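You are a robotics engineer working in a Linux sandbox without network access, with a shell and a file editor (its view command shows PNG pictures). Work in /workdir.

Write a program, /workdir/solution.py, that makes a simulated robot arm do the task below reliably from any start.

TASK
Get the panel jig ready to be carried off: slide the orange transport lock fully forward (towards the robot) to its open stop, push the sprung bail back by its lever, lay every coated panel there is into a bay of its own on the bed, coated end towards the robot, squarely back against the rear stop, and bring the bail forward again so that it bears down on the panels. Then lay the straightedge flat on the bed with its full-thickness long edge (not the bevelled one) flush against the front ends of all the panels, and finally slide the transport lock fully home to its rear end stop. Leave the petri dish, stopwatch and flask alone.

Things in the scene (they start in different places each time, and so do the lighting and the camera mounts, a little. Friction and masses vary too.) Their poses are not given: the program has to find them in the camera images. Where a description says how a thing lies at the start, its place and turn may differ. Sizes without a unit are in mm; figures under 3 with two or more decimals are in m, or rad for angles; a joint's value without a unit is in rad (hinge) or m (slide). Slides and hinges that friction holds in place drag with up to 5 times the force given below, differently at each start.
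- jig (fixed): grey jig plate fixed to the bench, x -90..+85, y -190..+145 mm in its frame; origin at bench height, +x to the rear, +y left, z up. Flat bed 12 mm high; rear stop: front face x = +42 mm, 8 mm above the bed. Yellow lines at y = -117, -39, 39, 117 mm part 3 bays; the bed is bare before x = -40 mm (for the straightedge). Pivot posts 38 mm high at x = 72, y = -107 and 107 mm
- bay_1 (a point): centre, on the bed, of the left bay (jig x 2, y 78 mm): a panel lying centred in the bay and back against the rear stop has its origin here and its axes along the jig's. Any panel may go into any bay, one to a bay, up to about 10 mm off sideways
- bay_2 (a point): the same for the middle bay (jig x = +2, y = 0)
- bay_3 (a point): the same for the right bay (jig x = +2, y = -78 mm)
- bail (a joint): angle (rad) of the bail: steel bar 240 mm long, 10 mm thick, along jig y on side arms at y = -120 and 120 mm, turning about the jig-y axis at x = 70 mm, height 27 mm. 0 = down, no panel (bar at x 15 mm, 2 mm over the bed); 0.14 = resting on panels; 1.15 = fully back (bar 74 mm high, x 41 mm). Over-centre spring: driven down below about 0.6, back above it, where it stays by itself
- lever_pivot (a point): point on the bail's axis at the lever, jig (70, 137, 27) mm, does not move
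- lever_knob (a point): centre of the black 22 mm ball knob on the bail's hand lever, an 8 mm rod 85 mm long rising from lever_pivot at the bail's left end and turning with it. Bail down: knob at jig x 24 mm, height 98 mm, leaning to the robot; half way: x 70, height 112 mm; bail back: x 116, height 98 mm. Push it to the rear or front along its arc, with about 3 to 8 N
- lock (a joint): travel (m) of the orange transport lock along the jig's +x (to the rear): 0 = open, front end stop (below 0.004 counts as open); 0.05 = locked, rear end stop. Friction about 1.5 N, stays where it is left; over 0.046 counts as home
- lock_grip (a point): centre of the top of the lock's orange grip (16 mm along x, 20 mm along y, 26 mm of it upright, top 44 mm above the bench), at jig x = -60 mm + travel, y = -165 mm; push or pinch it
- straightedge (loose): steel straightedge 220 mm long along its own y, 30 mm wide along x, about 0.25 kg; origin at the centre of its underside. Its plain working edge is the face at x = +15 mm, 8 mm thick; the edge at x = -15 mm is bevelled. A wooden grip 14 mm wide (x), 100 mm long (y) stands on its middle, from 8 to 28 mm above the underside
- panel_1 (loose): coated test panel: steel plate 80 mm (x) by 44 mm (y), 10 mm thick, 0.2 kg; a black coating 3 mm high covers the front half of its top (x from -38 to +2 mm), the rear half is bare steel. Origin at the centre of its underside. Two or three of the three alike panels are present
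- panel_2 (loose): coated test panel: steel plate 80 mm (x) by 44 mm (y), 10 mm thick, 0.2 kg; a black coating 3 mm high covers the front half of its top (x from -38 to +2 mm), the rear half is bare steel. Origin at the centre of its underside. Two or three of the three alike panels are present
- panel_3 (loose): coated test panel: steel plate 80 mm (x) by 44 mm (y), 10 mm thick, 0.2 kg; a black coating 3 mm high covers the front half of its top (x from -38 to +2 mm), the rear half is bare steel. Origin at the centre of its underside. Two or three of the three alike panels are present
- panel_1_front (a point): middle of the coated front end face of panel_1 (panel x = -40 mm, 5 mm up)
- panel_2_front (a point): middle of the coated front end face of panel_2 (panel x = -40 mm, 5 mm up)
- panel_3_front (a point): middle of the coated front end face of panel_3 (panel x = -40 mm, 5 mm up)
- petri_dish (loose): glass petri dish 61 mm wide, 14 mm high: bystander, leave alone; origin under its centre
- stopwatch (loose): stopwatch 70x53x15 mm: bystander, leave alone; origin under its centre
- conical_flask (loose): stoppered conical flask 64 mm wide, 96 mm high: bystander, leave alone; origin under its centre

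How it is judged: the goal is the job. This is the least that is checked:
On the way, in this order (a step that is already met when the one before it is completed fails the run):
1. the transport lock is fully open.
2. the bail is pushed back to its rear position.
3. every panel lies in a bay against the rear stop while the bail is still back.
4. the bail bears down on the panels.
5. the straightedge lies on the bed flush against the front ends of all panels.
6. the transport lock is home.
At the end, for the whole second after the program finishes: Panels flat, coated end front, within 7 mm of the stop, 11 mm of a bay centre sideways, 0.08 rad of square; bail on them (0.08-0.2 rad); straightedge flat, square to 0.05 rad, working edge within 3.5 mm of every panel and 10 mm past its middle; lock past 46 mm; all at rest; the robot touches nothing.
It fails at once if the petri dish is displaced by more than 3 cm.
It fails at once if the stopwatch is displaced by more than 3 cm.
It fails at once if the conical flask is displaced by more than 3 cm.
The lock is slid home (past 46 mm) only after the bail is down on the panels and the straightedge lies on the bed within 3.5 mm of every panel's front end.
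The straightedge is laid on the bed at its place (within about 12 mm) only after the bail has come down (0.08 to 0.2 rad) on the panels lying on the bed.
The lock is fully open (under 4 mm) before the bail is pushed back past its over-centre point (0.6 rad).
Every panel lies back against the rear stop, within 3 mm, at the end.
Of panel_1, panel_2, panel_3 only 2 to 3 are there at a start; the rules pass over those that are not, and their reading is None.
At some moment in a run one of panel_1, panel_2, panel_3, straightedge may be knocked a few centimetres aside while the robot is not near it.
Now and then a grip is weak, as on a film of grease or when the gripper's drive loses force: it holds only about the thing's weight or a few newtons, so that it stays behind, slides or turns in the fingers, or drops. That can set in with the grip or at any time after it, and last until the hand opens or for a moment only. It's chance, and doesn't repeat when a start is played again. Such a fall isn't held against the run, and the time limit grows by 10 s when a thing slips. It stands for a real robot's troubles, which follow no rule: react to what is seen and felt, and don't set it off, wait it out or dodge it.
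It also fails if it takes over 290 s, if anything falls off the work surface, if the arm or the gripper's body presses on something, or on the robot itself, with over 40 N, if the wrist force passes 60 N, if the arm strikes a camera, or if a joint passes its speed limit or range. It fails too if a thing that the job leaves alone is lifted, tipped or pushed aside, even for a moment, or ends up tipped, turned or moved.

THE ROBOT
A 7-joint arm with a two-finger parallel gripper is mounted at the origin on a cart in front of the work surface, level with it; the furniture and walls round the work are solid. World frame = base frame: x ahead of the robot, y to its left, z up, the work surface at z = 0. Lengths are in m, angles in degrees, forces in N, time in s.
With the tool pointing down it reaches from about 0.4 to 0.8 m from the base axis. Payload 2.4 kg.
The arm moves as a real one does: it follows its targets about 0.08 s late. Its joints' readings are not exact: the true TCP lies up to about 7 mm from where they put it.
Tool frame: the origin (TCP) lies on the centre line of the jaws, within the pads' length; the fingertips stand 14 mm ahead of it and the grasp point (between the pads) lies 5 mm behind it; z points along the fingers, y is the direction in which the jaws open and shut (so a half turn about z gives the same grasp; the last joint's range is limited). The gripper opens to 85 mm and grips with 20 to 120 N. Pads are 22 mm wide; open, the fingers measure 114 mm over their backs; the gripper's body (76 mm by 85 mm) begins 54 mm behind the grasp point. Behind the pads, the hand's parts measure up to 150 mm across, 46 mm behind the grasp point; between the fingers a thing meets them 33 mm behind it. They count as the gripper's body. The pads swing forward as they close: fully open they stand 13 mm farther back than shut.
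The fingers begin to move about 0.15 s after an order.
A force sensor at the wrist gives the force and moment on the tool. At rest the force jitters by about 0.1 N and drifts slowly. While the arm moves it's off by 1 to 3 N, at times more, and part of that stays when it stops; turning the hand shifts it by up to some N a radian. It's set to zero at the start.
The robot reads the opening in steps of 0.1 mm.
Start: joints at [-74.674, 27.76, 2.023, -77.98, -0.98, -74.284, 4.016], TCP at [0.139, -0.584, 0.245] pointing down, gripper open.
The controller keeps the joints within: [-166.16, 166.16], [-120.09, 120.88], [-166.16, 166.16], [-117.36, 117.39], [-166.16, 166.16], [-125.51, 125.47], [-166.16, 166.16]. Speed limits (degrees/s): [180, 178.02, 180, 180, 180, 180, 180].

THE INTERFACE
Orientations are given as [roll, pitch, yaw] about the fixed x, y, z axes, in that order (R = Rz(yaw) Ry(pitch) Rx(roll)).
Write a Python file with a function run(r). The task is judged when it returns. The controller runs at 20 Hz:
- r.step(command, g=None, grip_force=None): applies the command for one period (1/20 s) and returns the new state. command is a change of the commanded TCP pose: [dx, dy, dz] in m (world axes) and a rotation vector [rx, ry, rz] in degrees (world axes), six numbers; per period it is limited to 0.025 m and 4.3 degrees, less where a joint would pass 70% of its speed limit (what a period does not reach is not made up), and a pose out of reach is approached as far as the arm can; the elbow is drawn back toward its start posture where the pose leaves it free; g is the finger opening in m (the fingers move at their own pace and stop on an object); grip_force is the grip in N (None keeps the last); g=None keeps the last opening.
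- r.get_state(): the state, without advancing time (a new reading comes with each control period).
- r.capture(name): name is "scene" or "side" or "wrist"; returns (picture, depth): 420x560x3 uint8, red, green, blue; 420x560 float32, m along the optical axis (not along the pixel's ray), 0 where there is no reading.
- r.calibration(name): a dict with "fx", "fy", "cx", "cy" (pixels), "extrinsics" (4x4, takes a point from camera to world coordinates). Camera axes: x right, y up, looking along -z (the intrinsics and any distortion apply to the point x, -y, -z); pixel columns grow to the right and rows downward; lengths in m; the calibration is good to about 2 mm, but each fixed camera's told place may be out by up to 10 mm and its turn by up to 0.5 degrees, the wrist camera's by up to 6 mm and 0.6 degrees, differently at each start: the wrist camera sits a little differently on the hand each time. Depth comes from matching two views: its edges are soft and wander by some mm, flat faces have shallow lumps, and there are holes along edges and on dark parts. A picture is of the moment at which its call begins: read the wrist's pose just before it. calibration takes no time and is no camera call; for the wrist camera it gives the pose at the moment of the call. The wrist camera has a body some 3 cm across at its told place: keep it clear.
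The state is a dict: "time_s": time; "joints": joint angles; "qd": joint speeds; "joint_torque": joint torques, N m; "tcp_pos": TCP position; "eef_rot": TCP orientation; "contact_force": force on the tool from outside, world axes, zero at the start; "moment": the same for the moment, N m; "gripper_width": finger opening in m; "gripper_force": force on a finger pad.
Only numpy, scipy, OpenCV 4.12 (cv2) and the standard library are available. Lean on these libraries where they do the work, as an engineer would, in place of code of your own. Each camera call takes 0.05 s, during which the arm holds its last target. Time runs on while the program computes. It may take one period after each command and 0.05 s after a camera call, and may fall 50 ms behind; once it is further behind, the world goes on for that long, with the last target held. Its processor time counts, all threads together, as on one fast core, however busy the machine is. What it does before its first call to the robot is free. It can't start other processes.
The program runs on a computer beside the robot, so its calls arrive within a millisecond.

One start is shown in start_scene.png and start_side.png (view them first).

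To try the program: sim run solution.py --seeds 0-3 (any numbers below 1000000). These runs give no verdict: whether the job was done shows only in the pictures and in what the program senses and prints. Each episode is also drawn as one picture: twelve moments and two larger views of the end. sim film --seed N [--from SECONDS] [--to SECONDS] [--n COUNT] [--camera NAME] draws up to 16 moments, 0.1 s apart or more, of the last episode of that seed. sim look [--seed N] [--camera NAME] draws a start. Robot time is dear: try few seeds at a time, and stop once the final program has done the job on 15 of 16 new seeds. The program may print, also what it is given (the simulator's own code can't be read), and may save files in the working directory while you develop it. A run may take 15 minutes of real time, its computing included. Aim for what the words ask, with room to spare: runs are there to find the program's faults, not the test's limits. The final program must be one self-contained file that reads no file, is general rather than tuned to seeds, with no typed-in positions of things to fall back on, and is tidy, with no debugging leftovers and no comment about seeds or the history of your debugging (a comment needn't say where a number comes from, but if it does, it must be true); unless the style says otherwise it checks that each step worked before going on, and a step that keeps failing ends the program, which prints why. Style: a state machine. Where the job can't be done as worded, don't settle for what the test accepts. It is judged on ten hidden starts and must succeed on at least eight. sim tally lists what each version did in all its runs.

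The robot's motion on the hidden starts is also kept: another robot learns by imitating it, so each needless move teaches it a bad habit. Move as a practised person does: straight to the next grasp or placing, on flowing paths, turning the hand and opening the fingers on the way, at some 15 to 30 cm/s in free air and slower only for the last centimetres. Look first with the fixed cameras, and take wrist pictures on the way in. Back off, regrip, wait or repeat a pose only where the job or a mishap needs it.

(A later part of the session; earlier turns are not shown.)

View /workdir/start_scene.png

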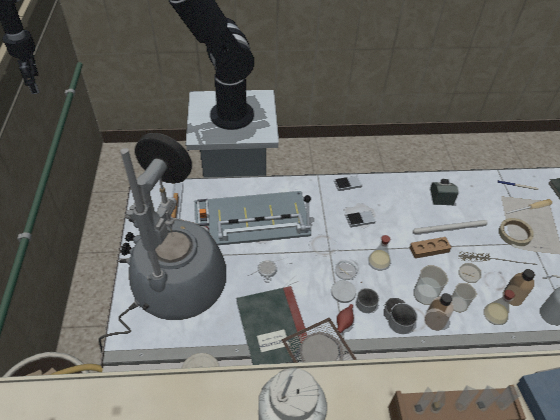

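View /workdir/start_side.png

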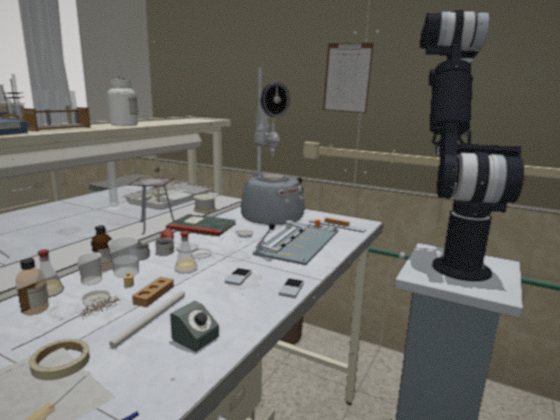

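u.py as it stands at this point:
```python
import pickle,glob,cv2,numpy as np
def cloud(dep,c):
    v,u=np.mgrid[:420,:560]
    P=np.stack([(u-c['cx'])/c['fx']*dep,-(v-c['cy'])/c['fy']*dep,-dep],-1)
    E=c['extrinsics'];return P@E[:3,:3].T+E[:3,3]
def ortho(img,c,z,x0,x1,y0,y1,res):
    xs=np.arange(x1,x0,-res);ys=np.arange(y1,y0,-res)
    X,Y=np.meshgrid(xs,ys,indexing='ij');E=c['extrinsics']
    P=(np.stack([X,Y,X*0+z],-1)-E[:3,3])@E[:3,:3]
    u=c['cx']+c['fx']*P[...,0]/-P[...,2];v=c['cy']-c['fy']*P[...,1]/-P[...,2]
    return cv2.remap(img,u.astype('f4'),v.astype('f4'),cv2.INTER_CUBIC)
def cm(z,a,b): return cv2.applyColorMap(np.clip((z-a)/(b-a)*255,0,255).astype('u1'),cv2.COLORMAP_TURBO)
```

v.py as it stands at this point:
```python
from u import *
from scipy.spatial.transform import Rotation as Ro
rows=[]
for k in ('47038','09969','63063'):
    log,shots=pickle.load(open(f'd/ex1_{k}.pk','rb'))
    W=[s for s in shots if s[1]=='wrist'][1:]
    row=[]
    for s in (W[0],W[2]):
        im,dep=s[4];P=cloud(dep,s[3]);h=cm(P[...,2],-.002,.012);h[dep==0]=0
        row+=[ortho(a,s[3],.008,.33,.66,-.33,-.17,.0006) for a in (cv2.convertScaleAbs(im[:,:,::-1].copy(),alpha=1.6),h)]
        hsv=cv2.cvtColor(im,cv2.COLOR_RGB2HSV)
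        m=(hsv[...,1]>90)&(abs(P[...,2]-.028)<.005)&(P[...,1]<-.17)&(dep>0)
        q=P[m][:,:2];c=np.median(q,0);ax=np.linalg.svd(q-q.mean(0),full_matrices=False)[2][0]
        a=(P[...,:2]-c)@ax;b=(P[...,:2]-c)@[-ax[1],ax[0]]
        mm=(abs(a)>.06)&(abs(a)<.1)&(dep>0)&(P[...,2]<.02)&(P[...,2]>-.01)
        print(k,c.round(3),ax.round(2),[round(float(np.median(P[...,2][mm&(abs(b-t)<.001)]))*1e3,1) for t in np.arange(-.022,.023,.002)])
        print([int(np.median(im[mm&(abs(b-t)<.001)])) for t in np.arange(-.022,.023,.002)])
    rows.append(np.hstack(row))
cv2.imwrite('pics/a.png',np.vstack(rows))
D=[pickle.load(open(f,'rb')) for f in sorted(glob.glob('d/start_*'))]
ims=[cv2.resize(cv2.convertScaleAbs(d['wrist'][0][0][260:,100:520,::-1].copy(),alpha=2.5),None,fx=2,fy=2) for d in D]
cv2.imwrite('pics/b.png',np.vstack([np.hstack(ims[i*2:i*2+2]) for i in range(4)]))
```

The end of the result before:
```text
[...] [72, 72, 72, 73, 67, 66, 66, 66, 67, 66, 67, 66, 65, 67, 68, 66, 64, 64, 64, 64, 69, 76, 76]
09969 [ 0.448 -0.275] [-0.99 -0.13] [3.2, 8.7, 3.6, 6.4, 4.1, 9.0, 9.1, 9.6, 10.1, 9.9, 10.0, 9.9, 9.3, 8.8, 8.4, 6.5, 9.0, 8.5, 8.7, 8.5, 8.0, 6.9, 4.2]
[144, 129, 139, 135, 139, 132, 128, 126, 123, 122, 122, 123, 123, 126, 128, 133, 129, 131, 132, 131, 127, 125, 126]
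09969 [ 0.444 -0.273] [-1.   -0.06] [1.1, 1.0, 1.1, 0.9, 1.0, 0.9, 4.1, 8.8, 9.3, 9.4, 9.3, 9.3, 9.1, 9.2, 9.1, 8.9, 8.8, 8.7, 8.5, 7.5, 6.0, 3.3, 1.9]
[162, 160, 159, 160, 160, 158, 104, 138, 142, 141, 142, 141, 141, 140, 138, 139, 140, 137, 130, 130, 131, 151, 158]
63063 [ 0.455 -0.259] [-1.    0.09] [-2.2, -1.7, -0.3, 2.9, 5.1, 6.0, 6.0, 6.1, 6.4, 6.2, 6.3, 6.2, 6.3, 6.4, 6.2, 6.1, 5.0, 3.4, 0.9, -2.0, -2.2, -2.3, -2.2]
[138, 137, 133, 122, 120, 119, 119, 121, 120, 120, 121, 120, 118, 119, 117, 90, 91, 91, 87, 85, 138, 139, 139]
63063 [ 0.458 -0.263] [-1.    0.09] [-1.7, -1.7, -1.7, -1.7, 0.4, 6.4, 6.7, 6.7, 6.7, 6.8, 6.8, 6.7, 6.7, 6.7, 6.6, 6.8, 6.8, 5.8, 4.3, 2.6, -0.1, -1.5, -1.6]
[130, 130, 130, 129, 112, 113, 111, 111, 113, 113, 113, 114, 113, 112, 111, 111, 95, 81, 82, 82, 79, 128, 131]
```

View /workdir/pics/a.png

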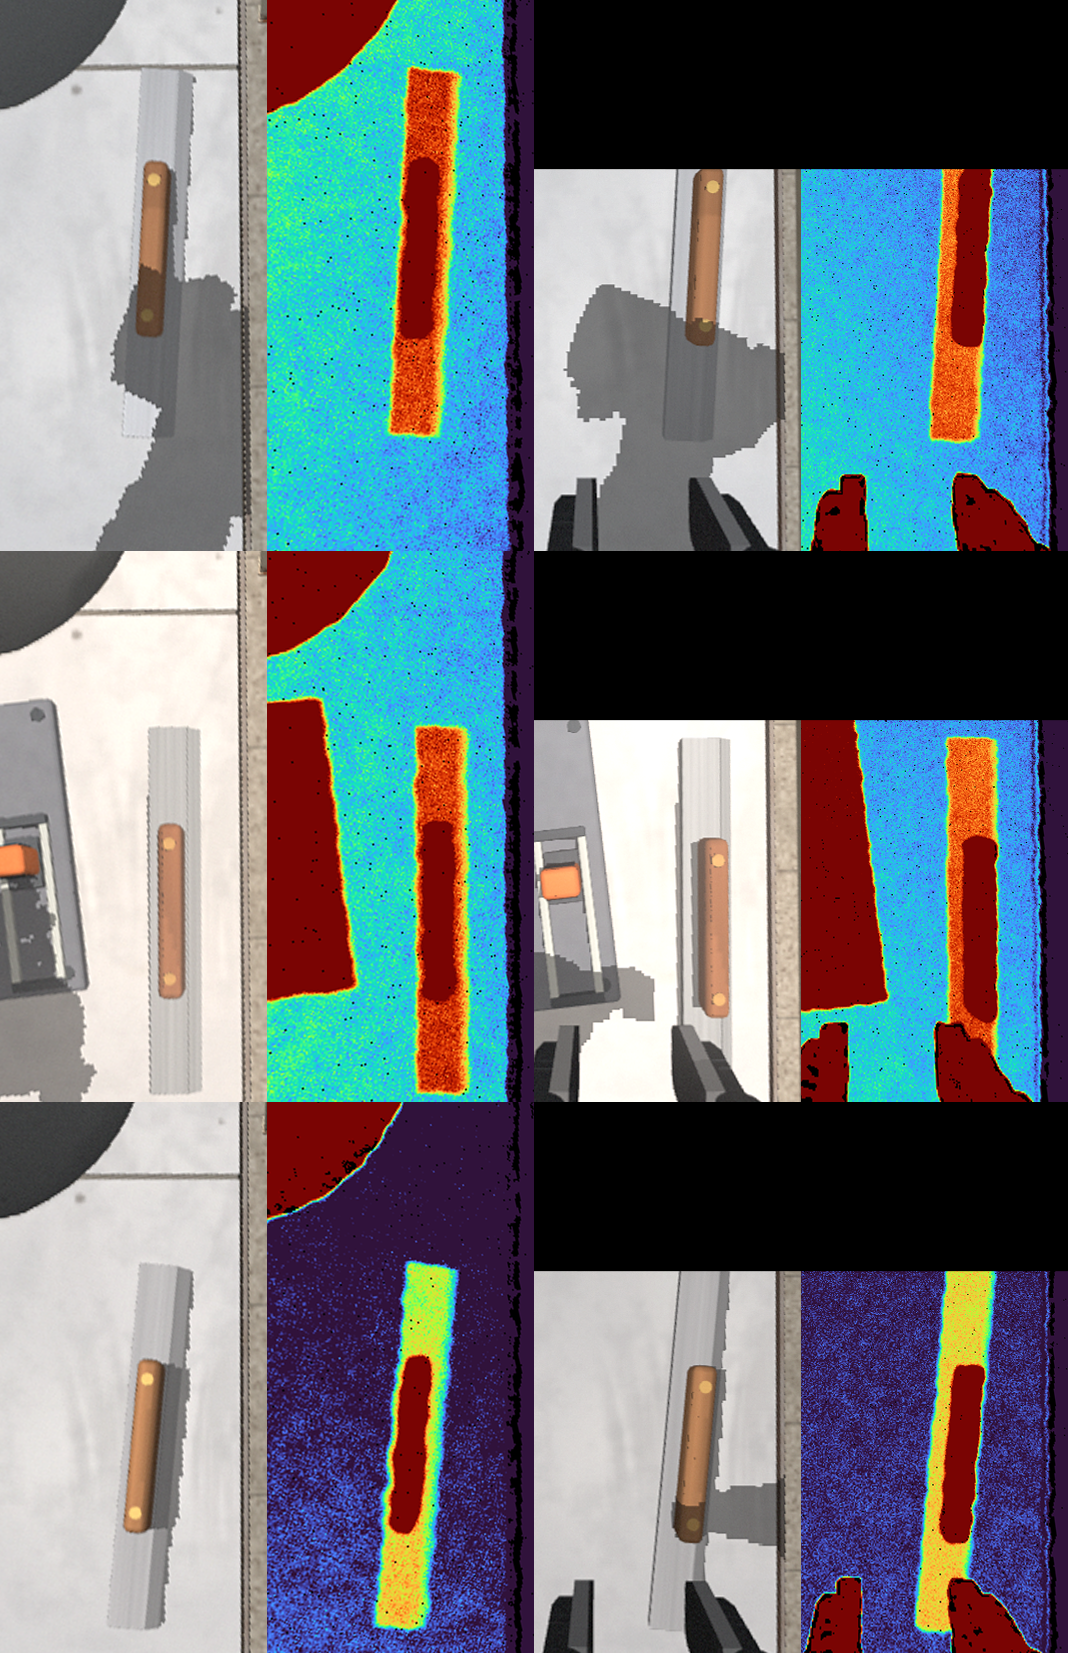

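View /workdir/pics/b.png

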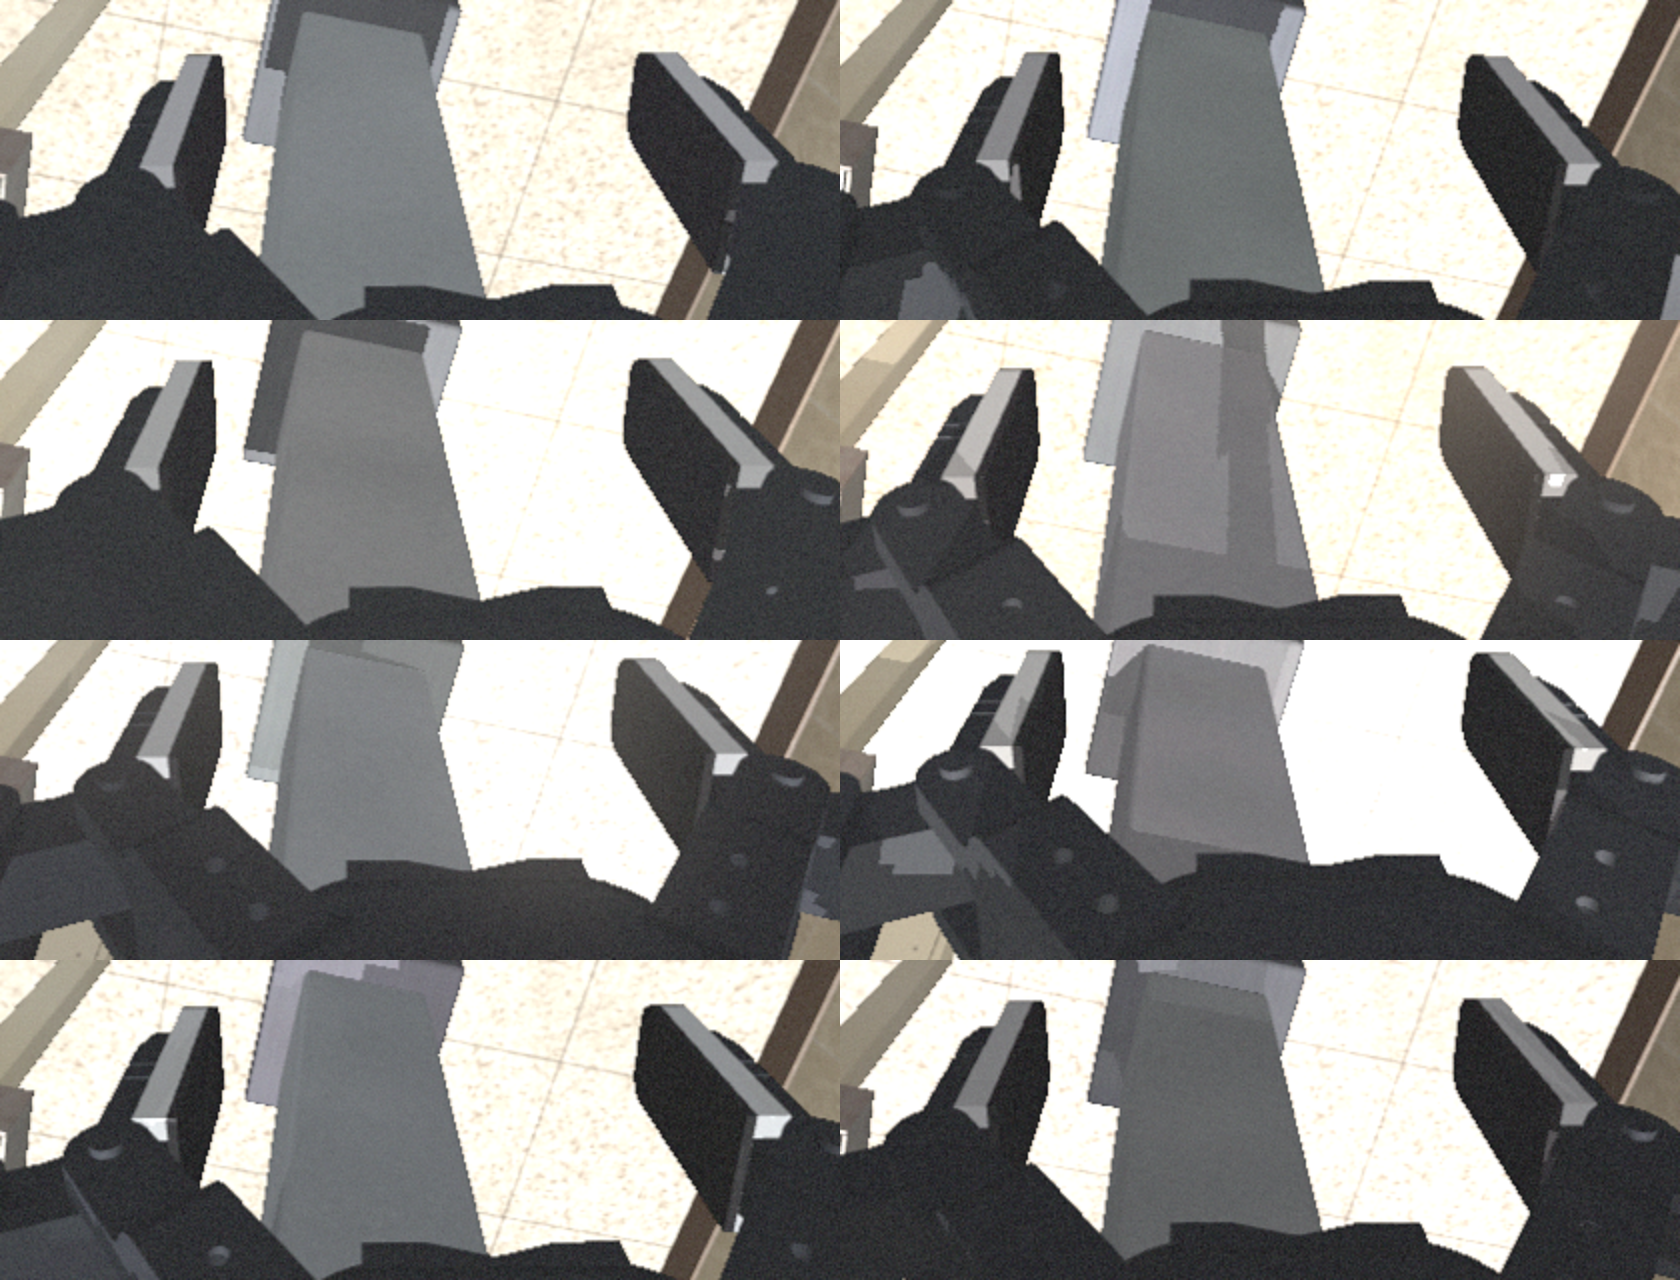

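```bash
cd /workdir; cat > v.py <<'E'
from u import *
from scipy.spatial.transform import Rotation as Ro
def tool(st,c,dep):
    R=Ro.from_euler('xyz',st['eef_rot'],degrees=True).as_matrix()
    return (cloud(dep,c)-st['tcp_pos'])@R*1e3
def meas(st,c,im,dep):
    Q=tool(st,c,dep);ok=cv2.erode((dep>0).astype('u1'),np.ones((3,3)))>0
    q=Q[ok&(dep<.2)];w=st['gripper_width']*500
    t=np.zeros(3);t[0]=0
    ztop=np.percentile(q[:,2],99.9)
    p=q[(q[:,2]>ztop-28)&(q[:,2]<ztop-6)]
    xs=np.percentile(p[:,0],85)
    sx=np.median(p[p[:,0]>xs-1.5][:,0])
    inn=p[(p[:,0]<sx-5)&(p[:,0]>sx-17)]
    a=inn[(inn[:,1]>0)];b=inn[inn[:,1]<0]
    side=Q[(dep>0)&(dep<.2)];side=side[abs(side[:,0]-sx)<1.5]
    return np.round([2*w,sx,np.median(a[:,1])-w if len(a) else 0,np.median(b[:,1])+w if len(b) else 0,np.percentile(side[side[:,1]>0][:,2],99.5),np.percentile(side[side[:,1]<0][:,2],99.5)],1),Q
D=[pickle.load(open(f,'rb')) for f in sorted(glob.glob('d/start_*'))]
M=[];ims=[]
for d in D:
    (im,dep),c=d['wrist'];m,Q=meas(d['s'],c,im,dep);M.append(m);print(m)
    q=Q[(dep>0)&(dep<.25)];col=im[(dep>0)&(dep<.25)]
    o=np.full((600,1300,3),255,'u1')
    for (i,j,ox) in ((1,2,400),(0,2,1050)):
        u=(q[:,i]*6+ox).astype(int);v=(150-q[:,j]*6).astype(int);k=(u>=0)&(u<1300)&(v>=0)&(v<600);o[v[k],u[k]]=col[k]
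        cv2.line(o,(ox,0),(ox,600),(0,0,255))
    cv2.line(o,(0,150),(1300,150),(0,0,255));ims.append(o)
print(np.mean(M,0),np.std(M,0))
cv2.imwrite('pics/a.png',np.vstack(ims[:2]))
for k in ('47038','09969','63063'):
    log,shots=pickle.load(open(f'd/ex1_{k}.pk','rb'))
    for s in [s for s in shots if s[1]=='wrist']:
        im,dep=s[4];m,Q=meas(s[2],s[3],im,dep)
        P=cloud(dep,s[3]);p=P[(dep>0)&(abs(P[...,2])<.007)&(P[...,0]>.32)]-[*s[2]['tcp_pos'][:2],0]
        if len(p)<3000: print(m);continue
        for t in (.004,.002,.001,.001):
            A=np.c_[p[:,:2],np.ones(len(p))];co=np.linalg.lstsq(A,p[:,2],rcond=None)[0];e=p[:,2]-A@co;p=p[abs(e)<t*1.5]
        print(m,s[2]['tcp_pos'].round(2),round(s[2]['eef_rot'][2]),'tilt',np.degrees(co[:2]).round(2),'z',round(co[2]*1e3,1),round(e.std()*1e3,2))
E
python3 v.py
```

View /workdir/pics/a.png

```text
[85.4  8.4  1.3  1.3 -6.8 -8.7]
[85.4  6.8  0.3  0.2 -5.8 -5.5]
[85.4 11.9 -0.1 -0.2 -8.1 -9.8]
[85.4  9.5 -4.9 -4.6 -6.5 -8. ]
[85.4 12.8 -0.9 -0.3 -2.  -4.4]
[85.4 15.4  0.9  0.9 -3.8 -4.5]
[ 85.4  11.5   1.2   1.3  -9.7 -10.5]
[85.4  8.7 -1.8 -2.8 -2.7 -1.6]
[85.4  9.5 -2.6 -2.8 -7.  -8.2]
[85.4  7.4 -4.  -4.6 -2.3 -3.6]
[85.4 11.6  1.7  1.7 -7.9 -8.9]
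[85.4  6.7  1.1  0.7 -4.6 -5.1]
[85.4        10.01666667 -0.65       -0.76666667 -5.6        -6.56666667] [1.42108547e-14 2.55043569e+00 2.11915864e+00 2.21146005e+00
 2.39965275e+00 2.68276391e+00]
[85.4  8.4  1.3  1.3 -6.9 -8.6]
[85.4  8.5  1.4  1.4 -6.8 -8.6] [ 0.42 -0.25  0.22] -77 tilt [0.24 0.61] z 1.5 0.67
[ 32.  -21.7   0.  -18.   42.4  21.5] [ 0.42 -0.12  0.2 ] -90 tilt [0.18 0.46] z 1.7 0.67
[  32.   127.3   30.2 -114.2   95.8   94.9] [ 0.42 -0.22  0.12] 0 tilt [-0.26  0.77] z 1.5 0.64
Traceback (most recent call last):
  File "/workdir/v.py", line 33, in <module>
    im,dep=s[4];m,Q=meas(s[2],s[3],im,dep)
                    ~~~~^^^^^^^^^^^^^^^^^^
  File "/workdir/v.py", line 17, in meas
    return np.round([2*w,sx,np.median(a[:,1])-w if len(a) else 0,np.median(b[:,1])+w if len(b) else 0,np.percentile(side[side[:,1]>0][:,2],99.5),np.percentile(side[side[:,1]<0][:,2],99.5)],1),Q
                                                                                                      ~~~~~~~~~~~~~^^^^^^^^^^^^^^^^^^^^^^^^^^^^^
IndexError: index -1 is out of bounds for axis 0 with size 0
```

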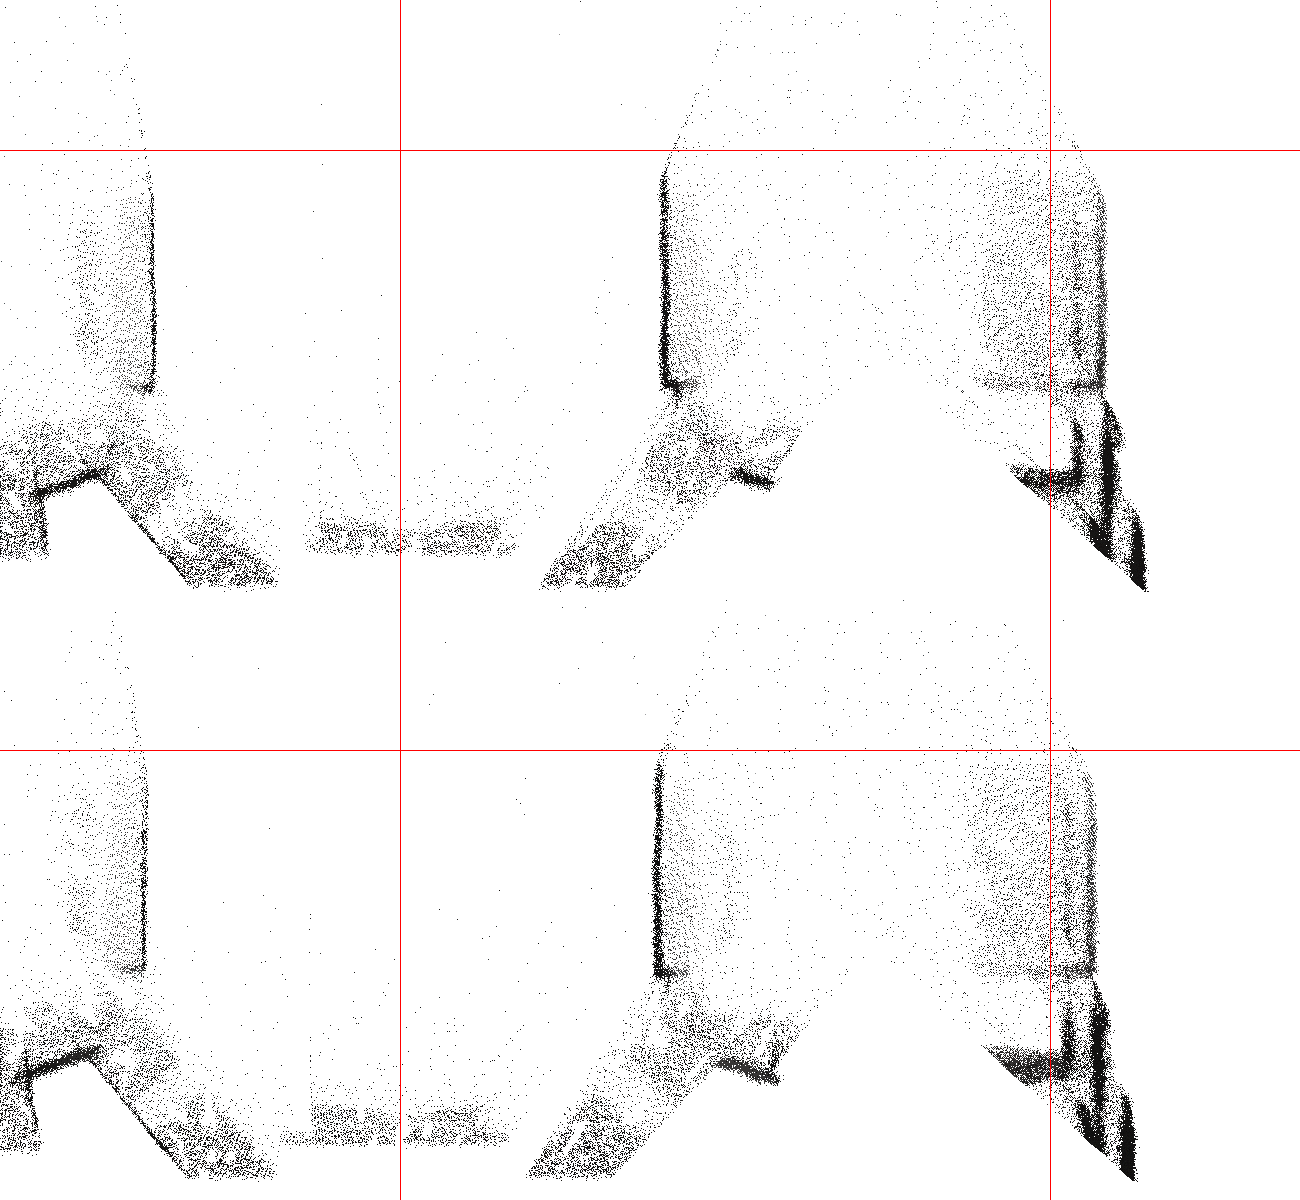

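```bash
cd /workdir; cat > v.py <<'E'
from u import *
from scipy.spatial.transform import Rotation as Ro
from scipy.optimize import least_squares
log,shots=pickle.load(open('d/ex1_47038.pk','rb'))
S=[s for c,s in log]
r=np.array([np.hypot(*s['tcp_pos'][:2]) for s in S]);z=np.array([s['tcp_pos'][2] for s in S]);J=np.array([s['joints'] for s in S])
k=abs(J[:,2])<7
j2,j4=np.radians(J[k,1]),np.radians(J[k,3])
A=np.c_[np.sin(j2),np.cos(j2),np.sin(j2-j4),np.cos(j2-j4),np.ones(k.sum())]
def f(p,j2,j4):
    a,b,c,d,r0,z0=p
    return r0+a*np.sin(j2)+c*np.cos(j2)+b*np.sin(j2-j4)+d*np.cos(j2-j4), z0+a*np.cos(j2)-c*np.sin(j2)+b*np.cos(j2-j4)-d*np.sin(j2-j4)
o=least_squares(lambda p:np.r_[f(p,j2,j4)[0]-r[k],f(p,j2,j4)[1]-z[k]],[.4,.4,0,0,0,0]);print(o.x,np.std(o.fun))
for a in range(0,50,4): print(a,np.round(f(o.x,np.radians(a),np.radians(-117.39)),3))
D=[pickle.load(open(f,'rb')) for f in sorted(glob.glob('d/start_*'))]
ims=[]
for d in D:
    (im,dep),c=d['scene'];o=ortho(im[:,:,::-1].copy(),c,.012,.3,.75,-.2,.65,.0015)
    for x in(.4,.5,.6):cv2.line(o,(0,int((.75-x)/.0015)),(600,int((.75-x)/.0015)),(0,0,255))
    for y in(0,.2,.4):cv2.line(o,(int((.65-y)/.0015),0),(int((.65-y)/.0015),400),(0,0,255))
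    ims.append(o)
cv2.imwrite('pics/a.png',np.vstack([np.hstack(ims[i*3:i*3+3]) for i in range(4)]))
M=[]
for d in D:
    (im,dep),c=d['wrist'];st=d['s'];R=Ro.from_euler('xyz',st['eef_rot'],degrees=True).as_matrix()
    q=((cloud(dep,c)-st['tcp_pos'])@R*1e3)[(dep>0)&(dep<.2)];w=st['gripper_width']*500;t=np.zeros(3)
    for i in range(3):
        p=q-t;out=abs(p[:,1])-w;mid=abs(p[:,2]+20)<9
        inn=mid&(abs(p[:,0]+1)<4)&(abs(out)<8)
        t[1]+=np.mean([np.median(s*out[inn&(p[:,1]*s>0)]) for s in(1,-1)]);p=q-t;out=abs(p[:,1])-w
        t[0]+=np.median(p[mid&(abs(out-3.5)<1.5)&(abs(p[:,0]-11)<8),0])-11;p=q-t
        b=p[(abs(out-3.5)<2)&(abs(p[:,0]-2)<6)&(abs(p[:,2]+36.5)<(8,4,3)[i]),2];t[2]+=np.median(b)+36.5
    print(t.round(2),len(b),b.std().round(2));M.append(t)
print(np.mean(M,0),np.std(M,0),np.max(M,0),np.min(M,0))
E
python3 v.py
```

View /workdir/pics/a.png

```text
[ 0.44252609  0.41060642  0.00275233  0.01177917  0.00415023 -0.02298062] 0.002827109418886208
0 [0.366 0.22 ]
4 [0.382 0.194]
8 [0.396 0.167]
12 [0.409 0.14 ]
16 [0.419 0.111]
20 [0.427 0.082]
24 [0.434 0.052]
28 [0.438 0.022]
32 [ 0.44  -0.009]
36 [ 0.44  -0.039]
40 [ 0.438 -0.069]
44 [ 0.433 -0.099]
48 [ 0.427 -0.129]
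[-2.33  1.5  -3.45] 237 1.11
[-3.99  0.1  -1.  ] 154 1.16
[ 1.1  -0.1  -3.49] 171 1.0
[-1.48 -4.69 -3.19] 125 1.07
[ 1.93 -0.62  3.2 ] 30 0.75
[4.53 0.8  1.18] 100 0.99
[ 0.69  1.33 -5.83] 144 1.22
[ 0.49 -2.21 -2.71] 126 1.01
[-0.81 -2.81 -3.22] 172 1.08
[-3.27 -4.23  2.02] 149 0.91
[ 0.88  1.63 -3.56] 146 1.04
[-4.18  0.84 -0.15] 116 1.08
[-0.53685245 -0.70486289 -1.68405328] [2.51293528 2.14283475 2.602958  ] [4.52844905 1.63233141 3.19910559] [-4.1756515  -4.68533898 -5.82776913]
```

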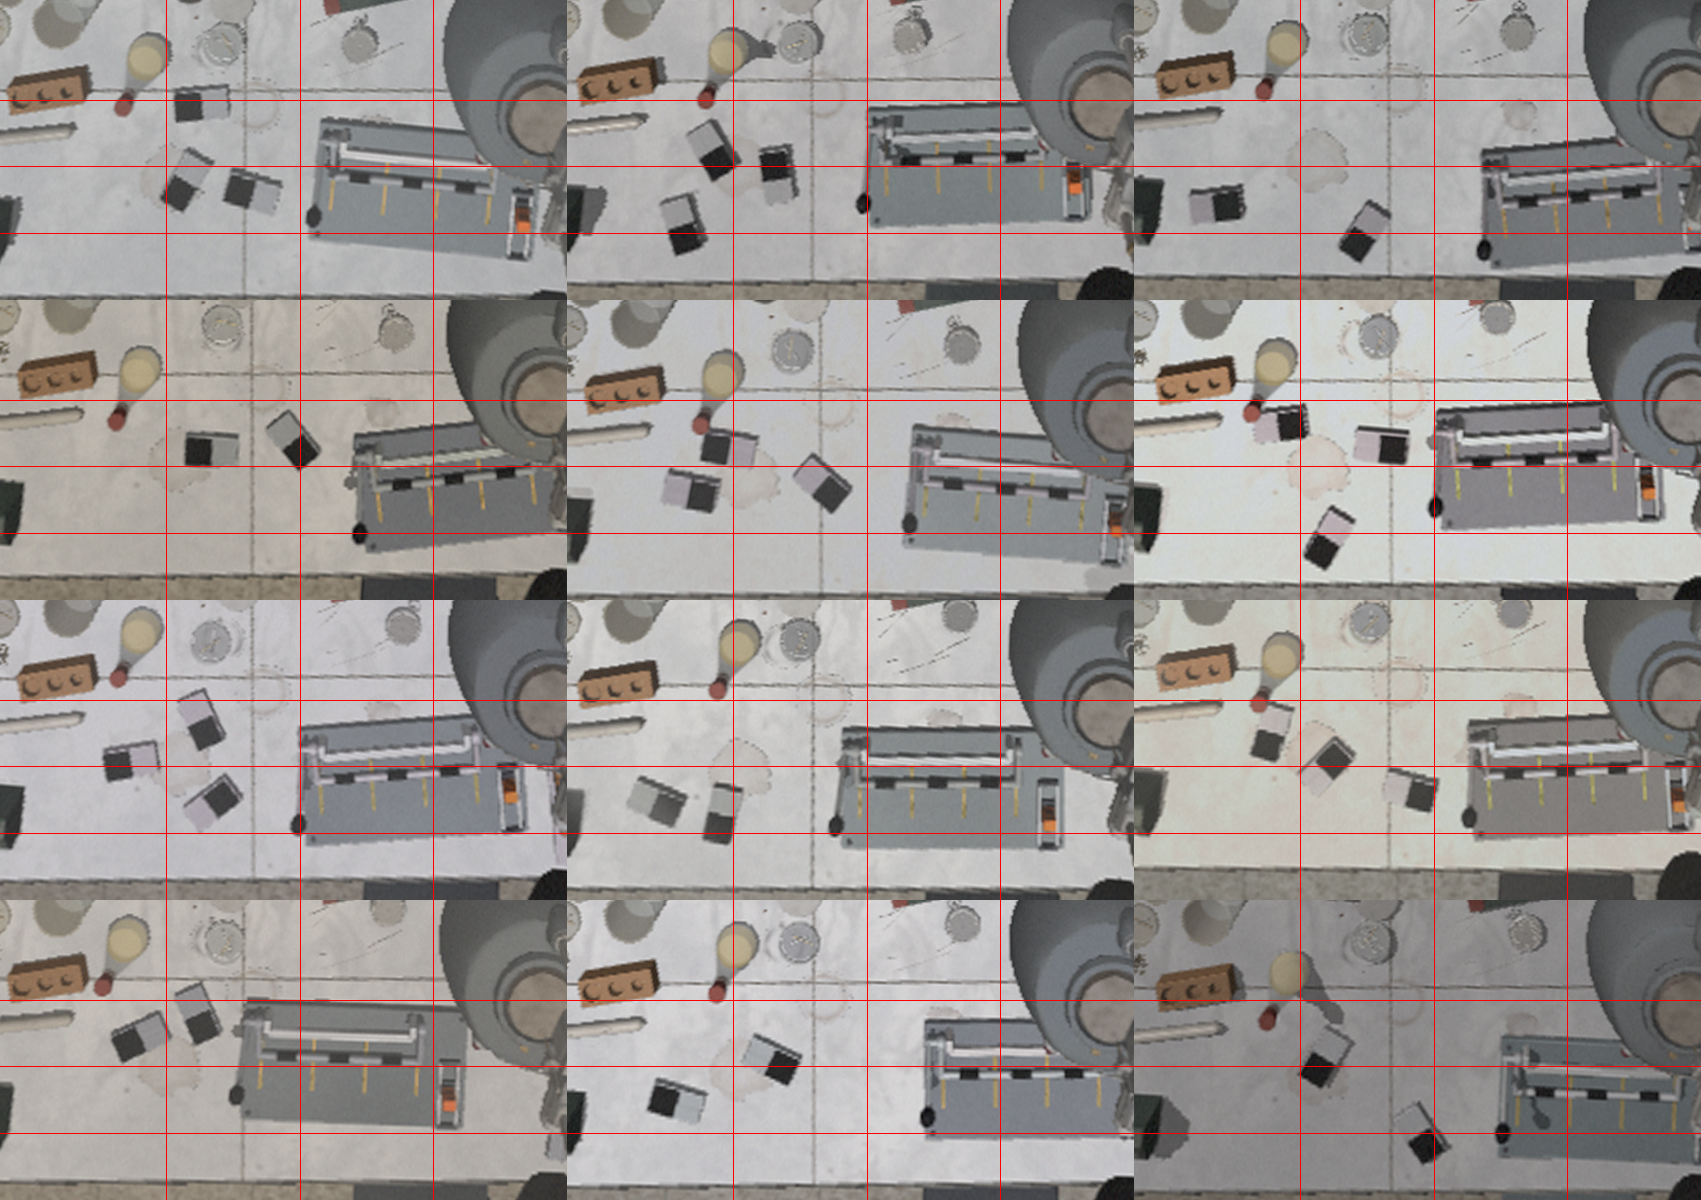

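```bash
cd /workdir; cat > ex2.py <<'E'
import numpy as np, pickle
def run(r):
    s=r.get_state(); log=[]; shots=[]
    key='%05d'%int(abs(r.calibration('scene')['extrinsics'][:3,3].sum())*1e7%1e5); print('KEY',key)
    cur=np.array([*s['tcp_pos'],s['eef_rot'][2]])
    def shot(n,tag):
        st=r.get_state(); c=r.calibration(n); im=r.capture(n); shots.append((tag,n,st,c,im))
    def go(t,g=None,v=.25,w=60,hold=6):
        nonlocal cur
        t=np.array(t,float); d=t-cur; T=max(np.linalg.norm(d[:3])/v,abs(d[3])/w,.3)*1.5; n=int(T*20); a=cur.copy()
        for i in range(1,n+1+hold):
            u=min(i/n,1); p=a+d*(3*u*u-2*u**3); e=p-cur; cur=p
            st=r.step([*e[:3],0,0,e[3]],g); log.append((cur.copy(),st))
        print(t,st['tcp_pos'].round(4),st['eef_rot'].round(2),st['joints'].round(1),st['contact_force'].round(1),st['gripper_width'])
    shot('wrist','start')
    go([.45,-.05,.15,-90],.044);shot('wrist','a')
    go([.44,.04,.07,-90]);shot('wrist','b')
    go([.42,.04,.05,-90]);go([.40,.04,.05,-90]);go([.385,.04,.05,-90])
    go([.44,.04,.035,-90]);shot('wrist','c')
    f0=r.get_state()['contact_force']
    for i in range(60):
        cur[2]-=.0005;st=r.step([0,0,-.0005,0,0,0]);f=st['contact_force']-f0
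        if f[2]>1:print(cur[2].round(4),st['tcp_pos'].round(4),f.round(1))
        if f[2]>12:break
    for i in range(5):
        st=r.step([0]*6);print(st['tcp_pos'].round(4),(st['contact_force']-f0).round(1))
    shot('wrist','d')
    pickle.dump((log,shots),open(f'd/ex2_{key}.pk','wb'))
E
sim run ex2.py --seeds 0-1
```

```text
seed 0: ran (11.25 s)
  peaks (forces smoothed over 0.04 s; joint_speed as a share of its limit): {'wrist_N': 23.1, 'joint_speed': 0.22}
  printed:
    KEY 47038
    [ 4.5e-01 -5.0e-02  1.5e-01 -9.0e+01] [ 0.45   -0.0508  0.1511] [-1.7998e+02 -3.0000e-02 -9.0040e+01] [  -6.5   15.2    5.2 -110.9   -1.7  -53.9   89.6] [ 0.2 -0.1 -0.1] 0.043991999999999996
    [ 4.4e-01  4.0e-02  7.0e-02 -9.0e+01] [0.4391 0.0391 0.0704] [ 1.799e+02 -2.000e-02 -9.007e+01] [   9.    22.5    0.7 -115.8   -0.4  -41.9  100. ] [ 0.1 -0.1 -0.2] 0.043991999999999996
    [ 4.2e-01  4.0e-02  5.0e-02 -9.0e+01] [0.4205 0.0398 0.0512] [-1.7995e+02 -1.0000e-02 -8.9970e+01] [  18.2   25.2   -9.7 -116.8    6.6  -38.4   94.2] [ 0.5 -0.1  0.1] 0.043991999999999996
    [ 4.e-01  4.e-02  5.e-02 -9.e+01] [0.4004 0.0397 0.0512] [-1.7993e+02  1.0000e-02 -8.9990e+01] [  28.3   27.1  -21.4 -117.1   15.5  -38.4   86.9] [ 0.4  0.1 -0. ] 0.043991999999999996
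    [ 3.85e-01  4.00e-02  5.00e-02 -9.00e+01] [0.385  0.0396 0.0507] [ 1.7998e+02 -2.0000e-02 -8.9980e+01] [  36.3   29.6  -30.8 -117.2   23.6  -39.2   80.3] [0.5 0.  0. ] 0.043991999999999996
    [ 4.4e-01  4.0e-02  3.5e-02 -9.0e+01] [0.4402 0.0393 0.0359] [ 1.7999e+02  2.0000e-02 -9.0050e+01] [  31.    35.4  -27.7 -109.5   24.3  -41.    79.1] [ 0.2 -0.   0.1] 0.043991999999999996
    0.021 [0.44   0.0396 0.0227] [-1.1  0.4 11.8]
    0.0205 [0.44   0.0396 0.0227] [-1.8  1.9 19.3]
    [0.44   0.0396 0.0226] [-2.4  1.9 22. ]
    [0.44   0.0396 0.0226] [-2.7  2.  22.9]
    [0.44   0.0396 0.0226] [-2.6  2.  22.9]
    [0.44   0.0396 0.0226] [-2.5  2.  23. ]
    [0.44   0.0396 0.0226] [-2.7  2.1 22.9]
seed 1: ran (10.15 s)
  peaks (forces smoothed over 0.04 s; joint_speed as a share of its limit): {'wrist_N': 22.53, 'joint_speed': 0.22}
  printed:
    KEY 09969
    [ 4.5e-01 -5.0e-02  1.5e-01 -9.0e+01] [ 0.45   -0.0508  0.1511] [-1.7998e+02 -3.0000e-02 -9.0040e+01] [  -6.5   15.2    5.2 -110.9   -1.7  -54.    89.6] [-0.3  0.1 -0.1] 0.043991999999999996
    [ 4.4e-01  4.0e-02  7.0e-02 -9.0e+01] [0.4391 0.0391 0.0704] [ 1.799e+02 -2.000e-02 -9.007e+01] [   9.    22.5    0.7 -115.8   -0.4  -41.9  100. ] [-0.2  0.1 -0.1] 0.043991999999999996
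    [ 4.2e-01  4.0e-02  5.0e-02 -9.0e+01] [0.4205 0.0398 0.0512] [-1.7995e+02 -1.0000e-02 -8.9970e+01] [  18.2   25.2   -9.7 -116.8    6.6  -38.4   94.2] [-0.2 -0.   0.1] 0.043991999999999996
    [ 4.e-01  4.e-02  5.e-02 -9.e+01] [0.4004 0.0397 0.0512] [-1.7993e+02  1.0000e-02 -8.9990e+01] [  28.3   27.1  -21.4 -117.1   15.5  -38.4   86.9] [-0.  0.  0.] 0.043991999999999996
    [ 3.85e-01  4.00e-02  5.00e-02 -9.00e+01] [0.385  0.0396 0.0507] [ 1.7998e+02 -2.0000e-02 -8.9980e+01] [  36.3   29.6  -30.8 -117.2   23.6  -39.2   80.3] [-0.1 -0.1  0. ] 0.043991999999999996
    [ 4.4e-01  4.0e-02  3.5e-02 -9.0e+01] [0.4402 0.0393 0.0359] [ 1.7999e+02  2.0000e-02 -9.0050e+01] [  31.    35.4  -27.7 -109.5   24.3  -41.    79.1] [-0.2 -0.2  0.2] 0.043991999999999996
    0.032 [0.4402 0.0401 0.0346] [-0.7 -1.5  5.9]
    0.0315 [0.4403 0.04   0.0343] [-3.   1.  18.1]
    [0.4403 0.04   0.0342] [-4.1  1.2 22. ]
    [0.4403 0.04   0.0342] [-4.2  1.1 22.1]
    [0.4403 0.04   0.0342] [-4.3  1.1 22.2]
    [0.4403 0.04   0.0342] [-4.2  1.  22.2]
    [0.4403 0.04   0.0342] [-4.3  1.  22.1]
seed 0 drawn, picture: /workdir/pics/film_17_0.png
seed 1 drawn, picture: /workdir/pics/film_17_1.png
2 run
```

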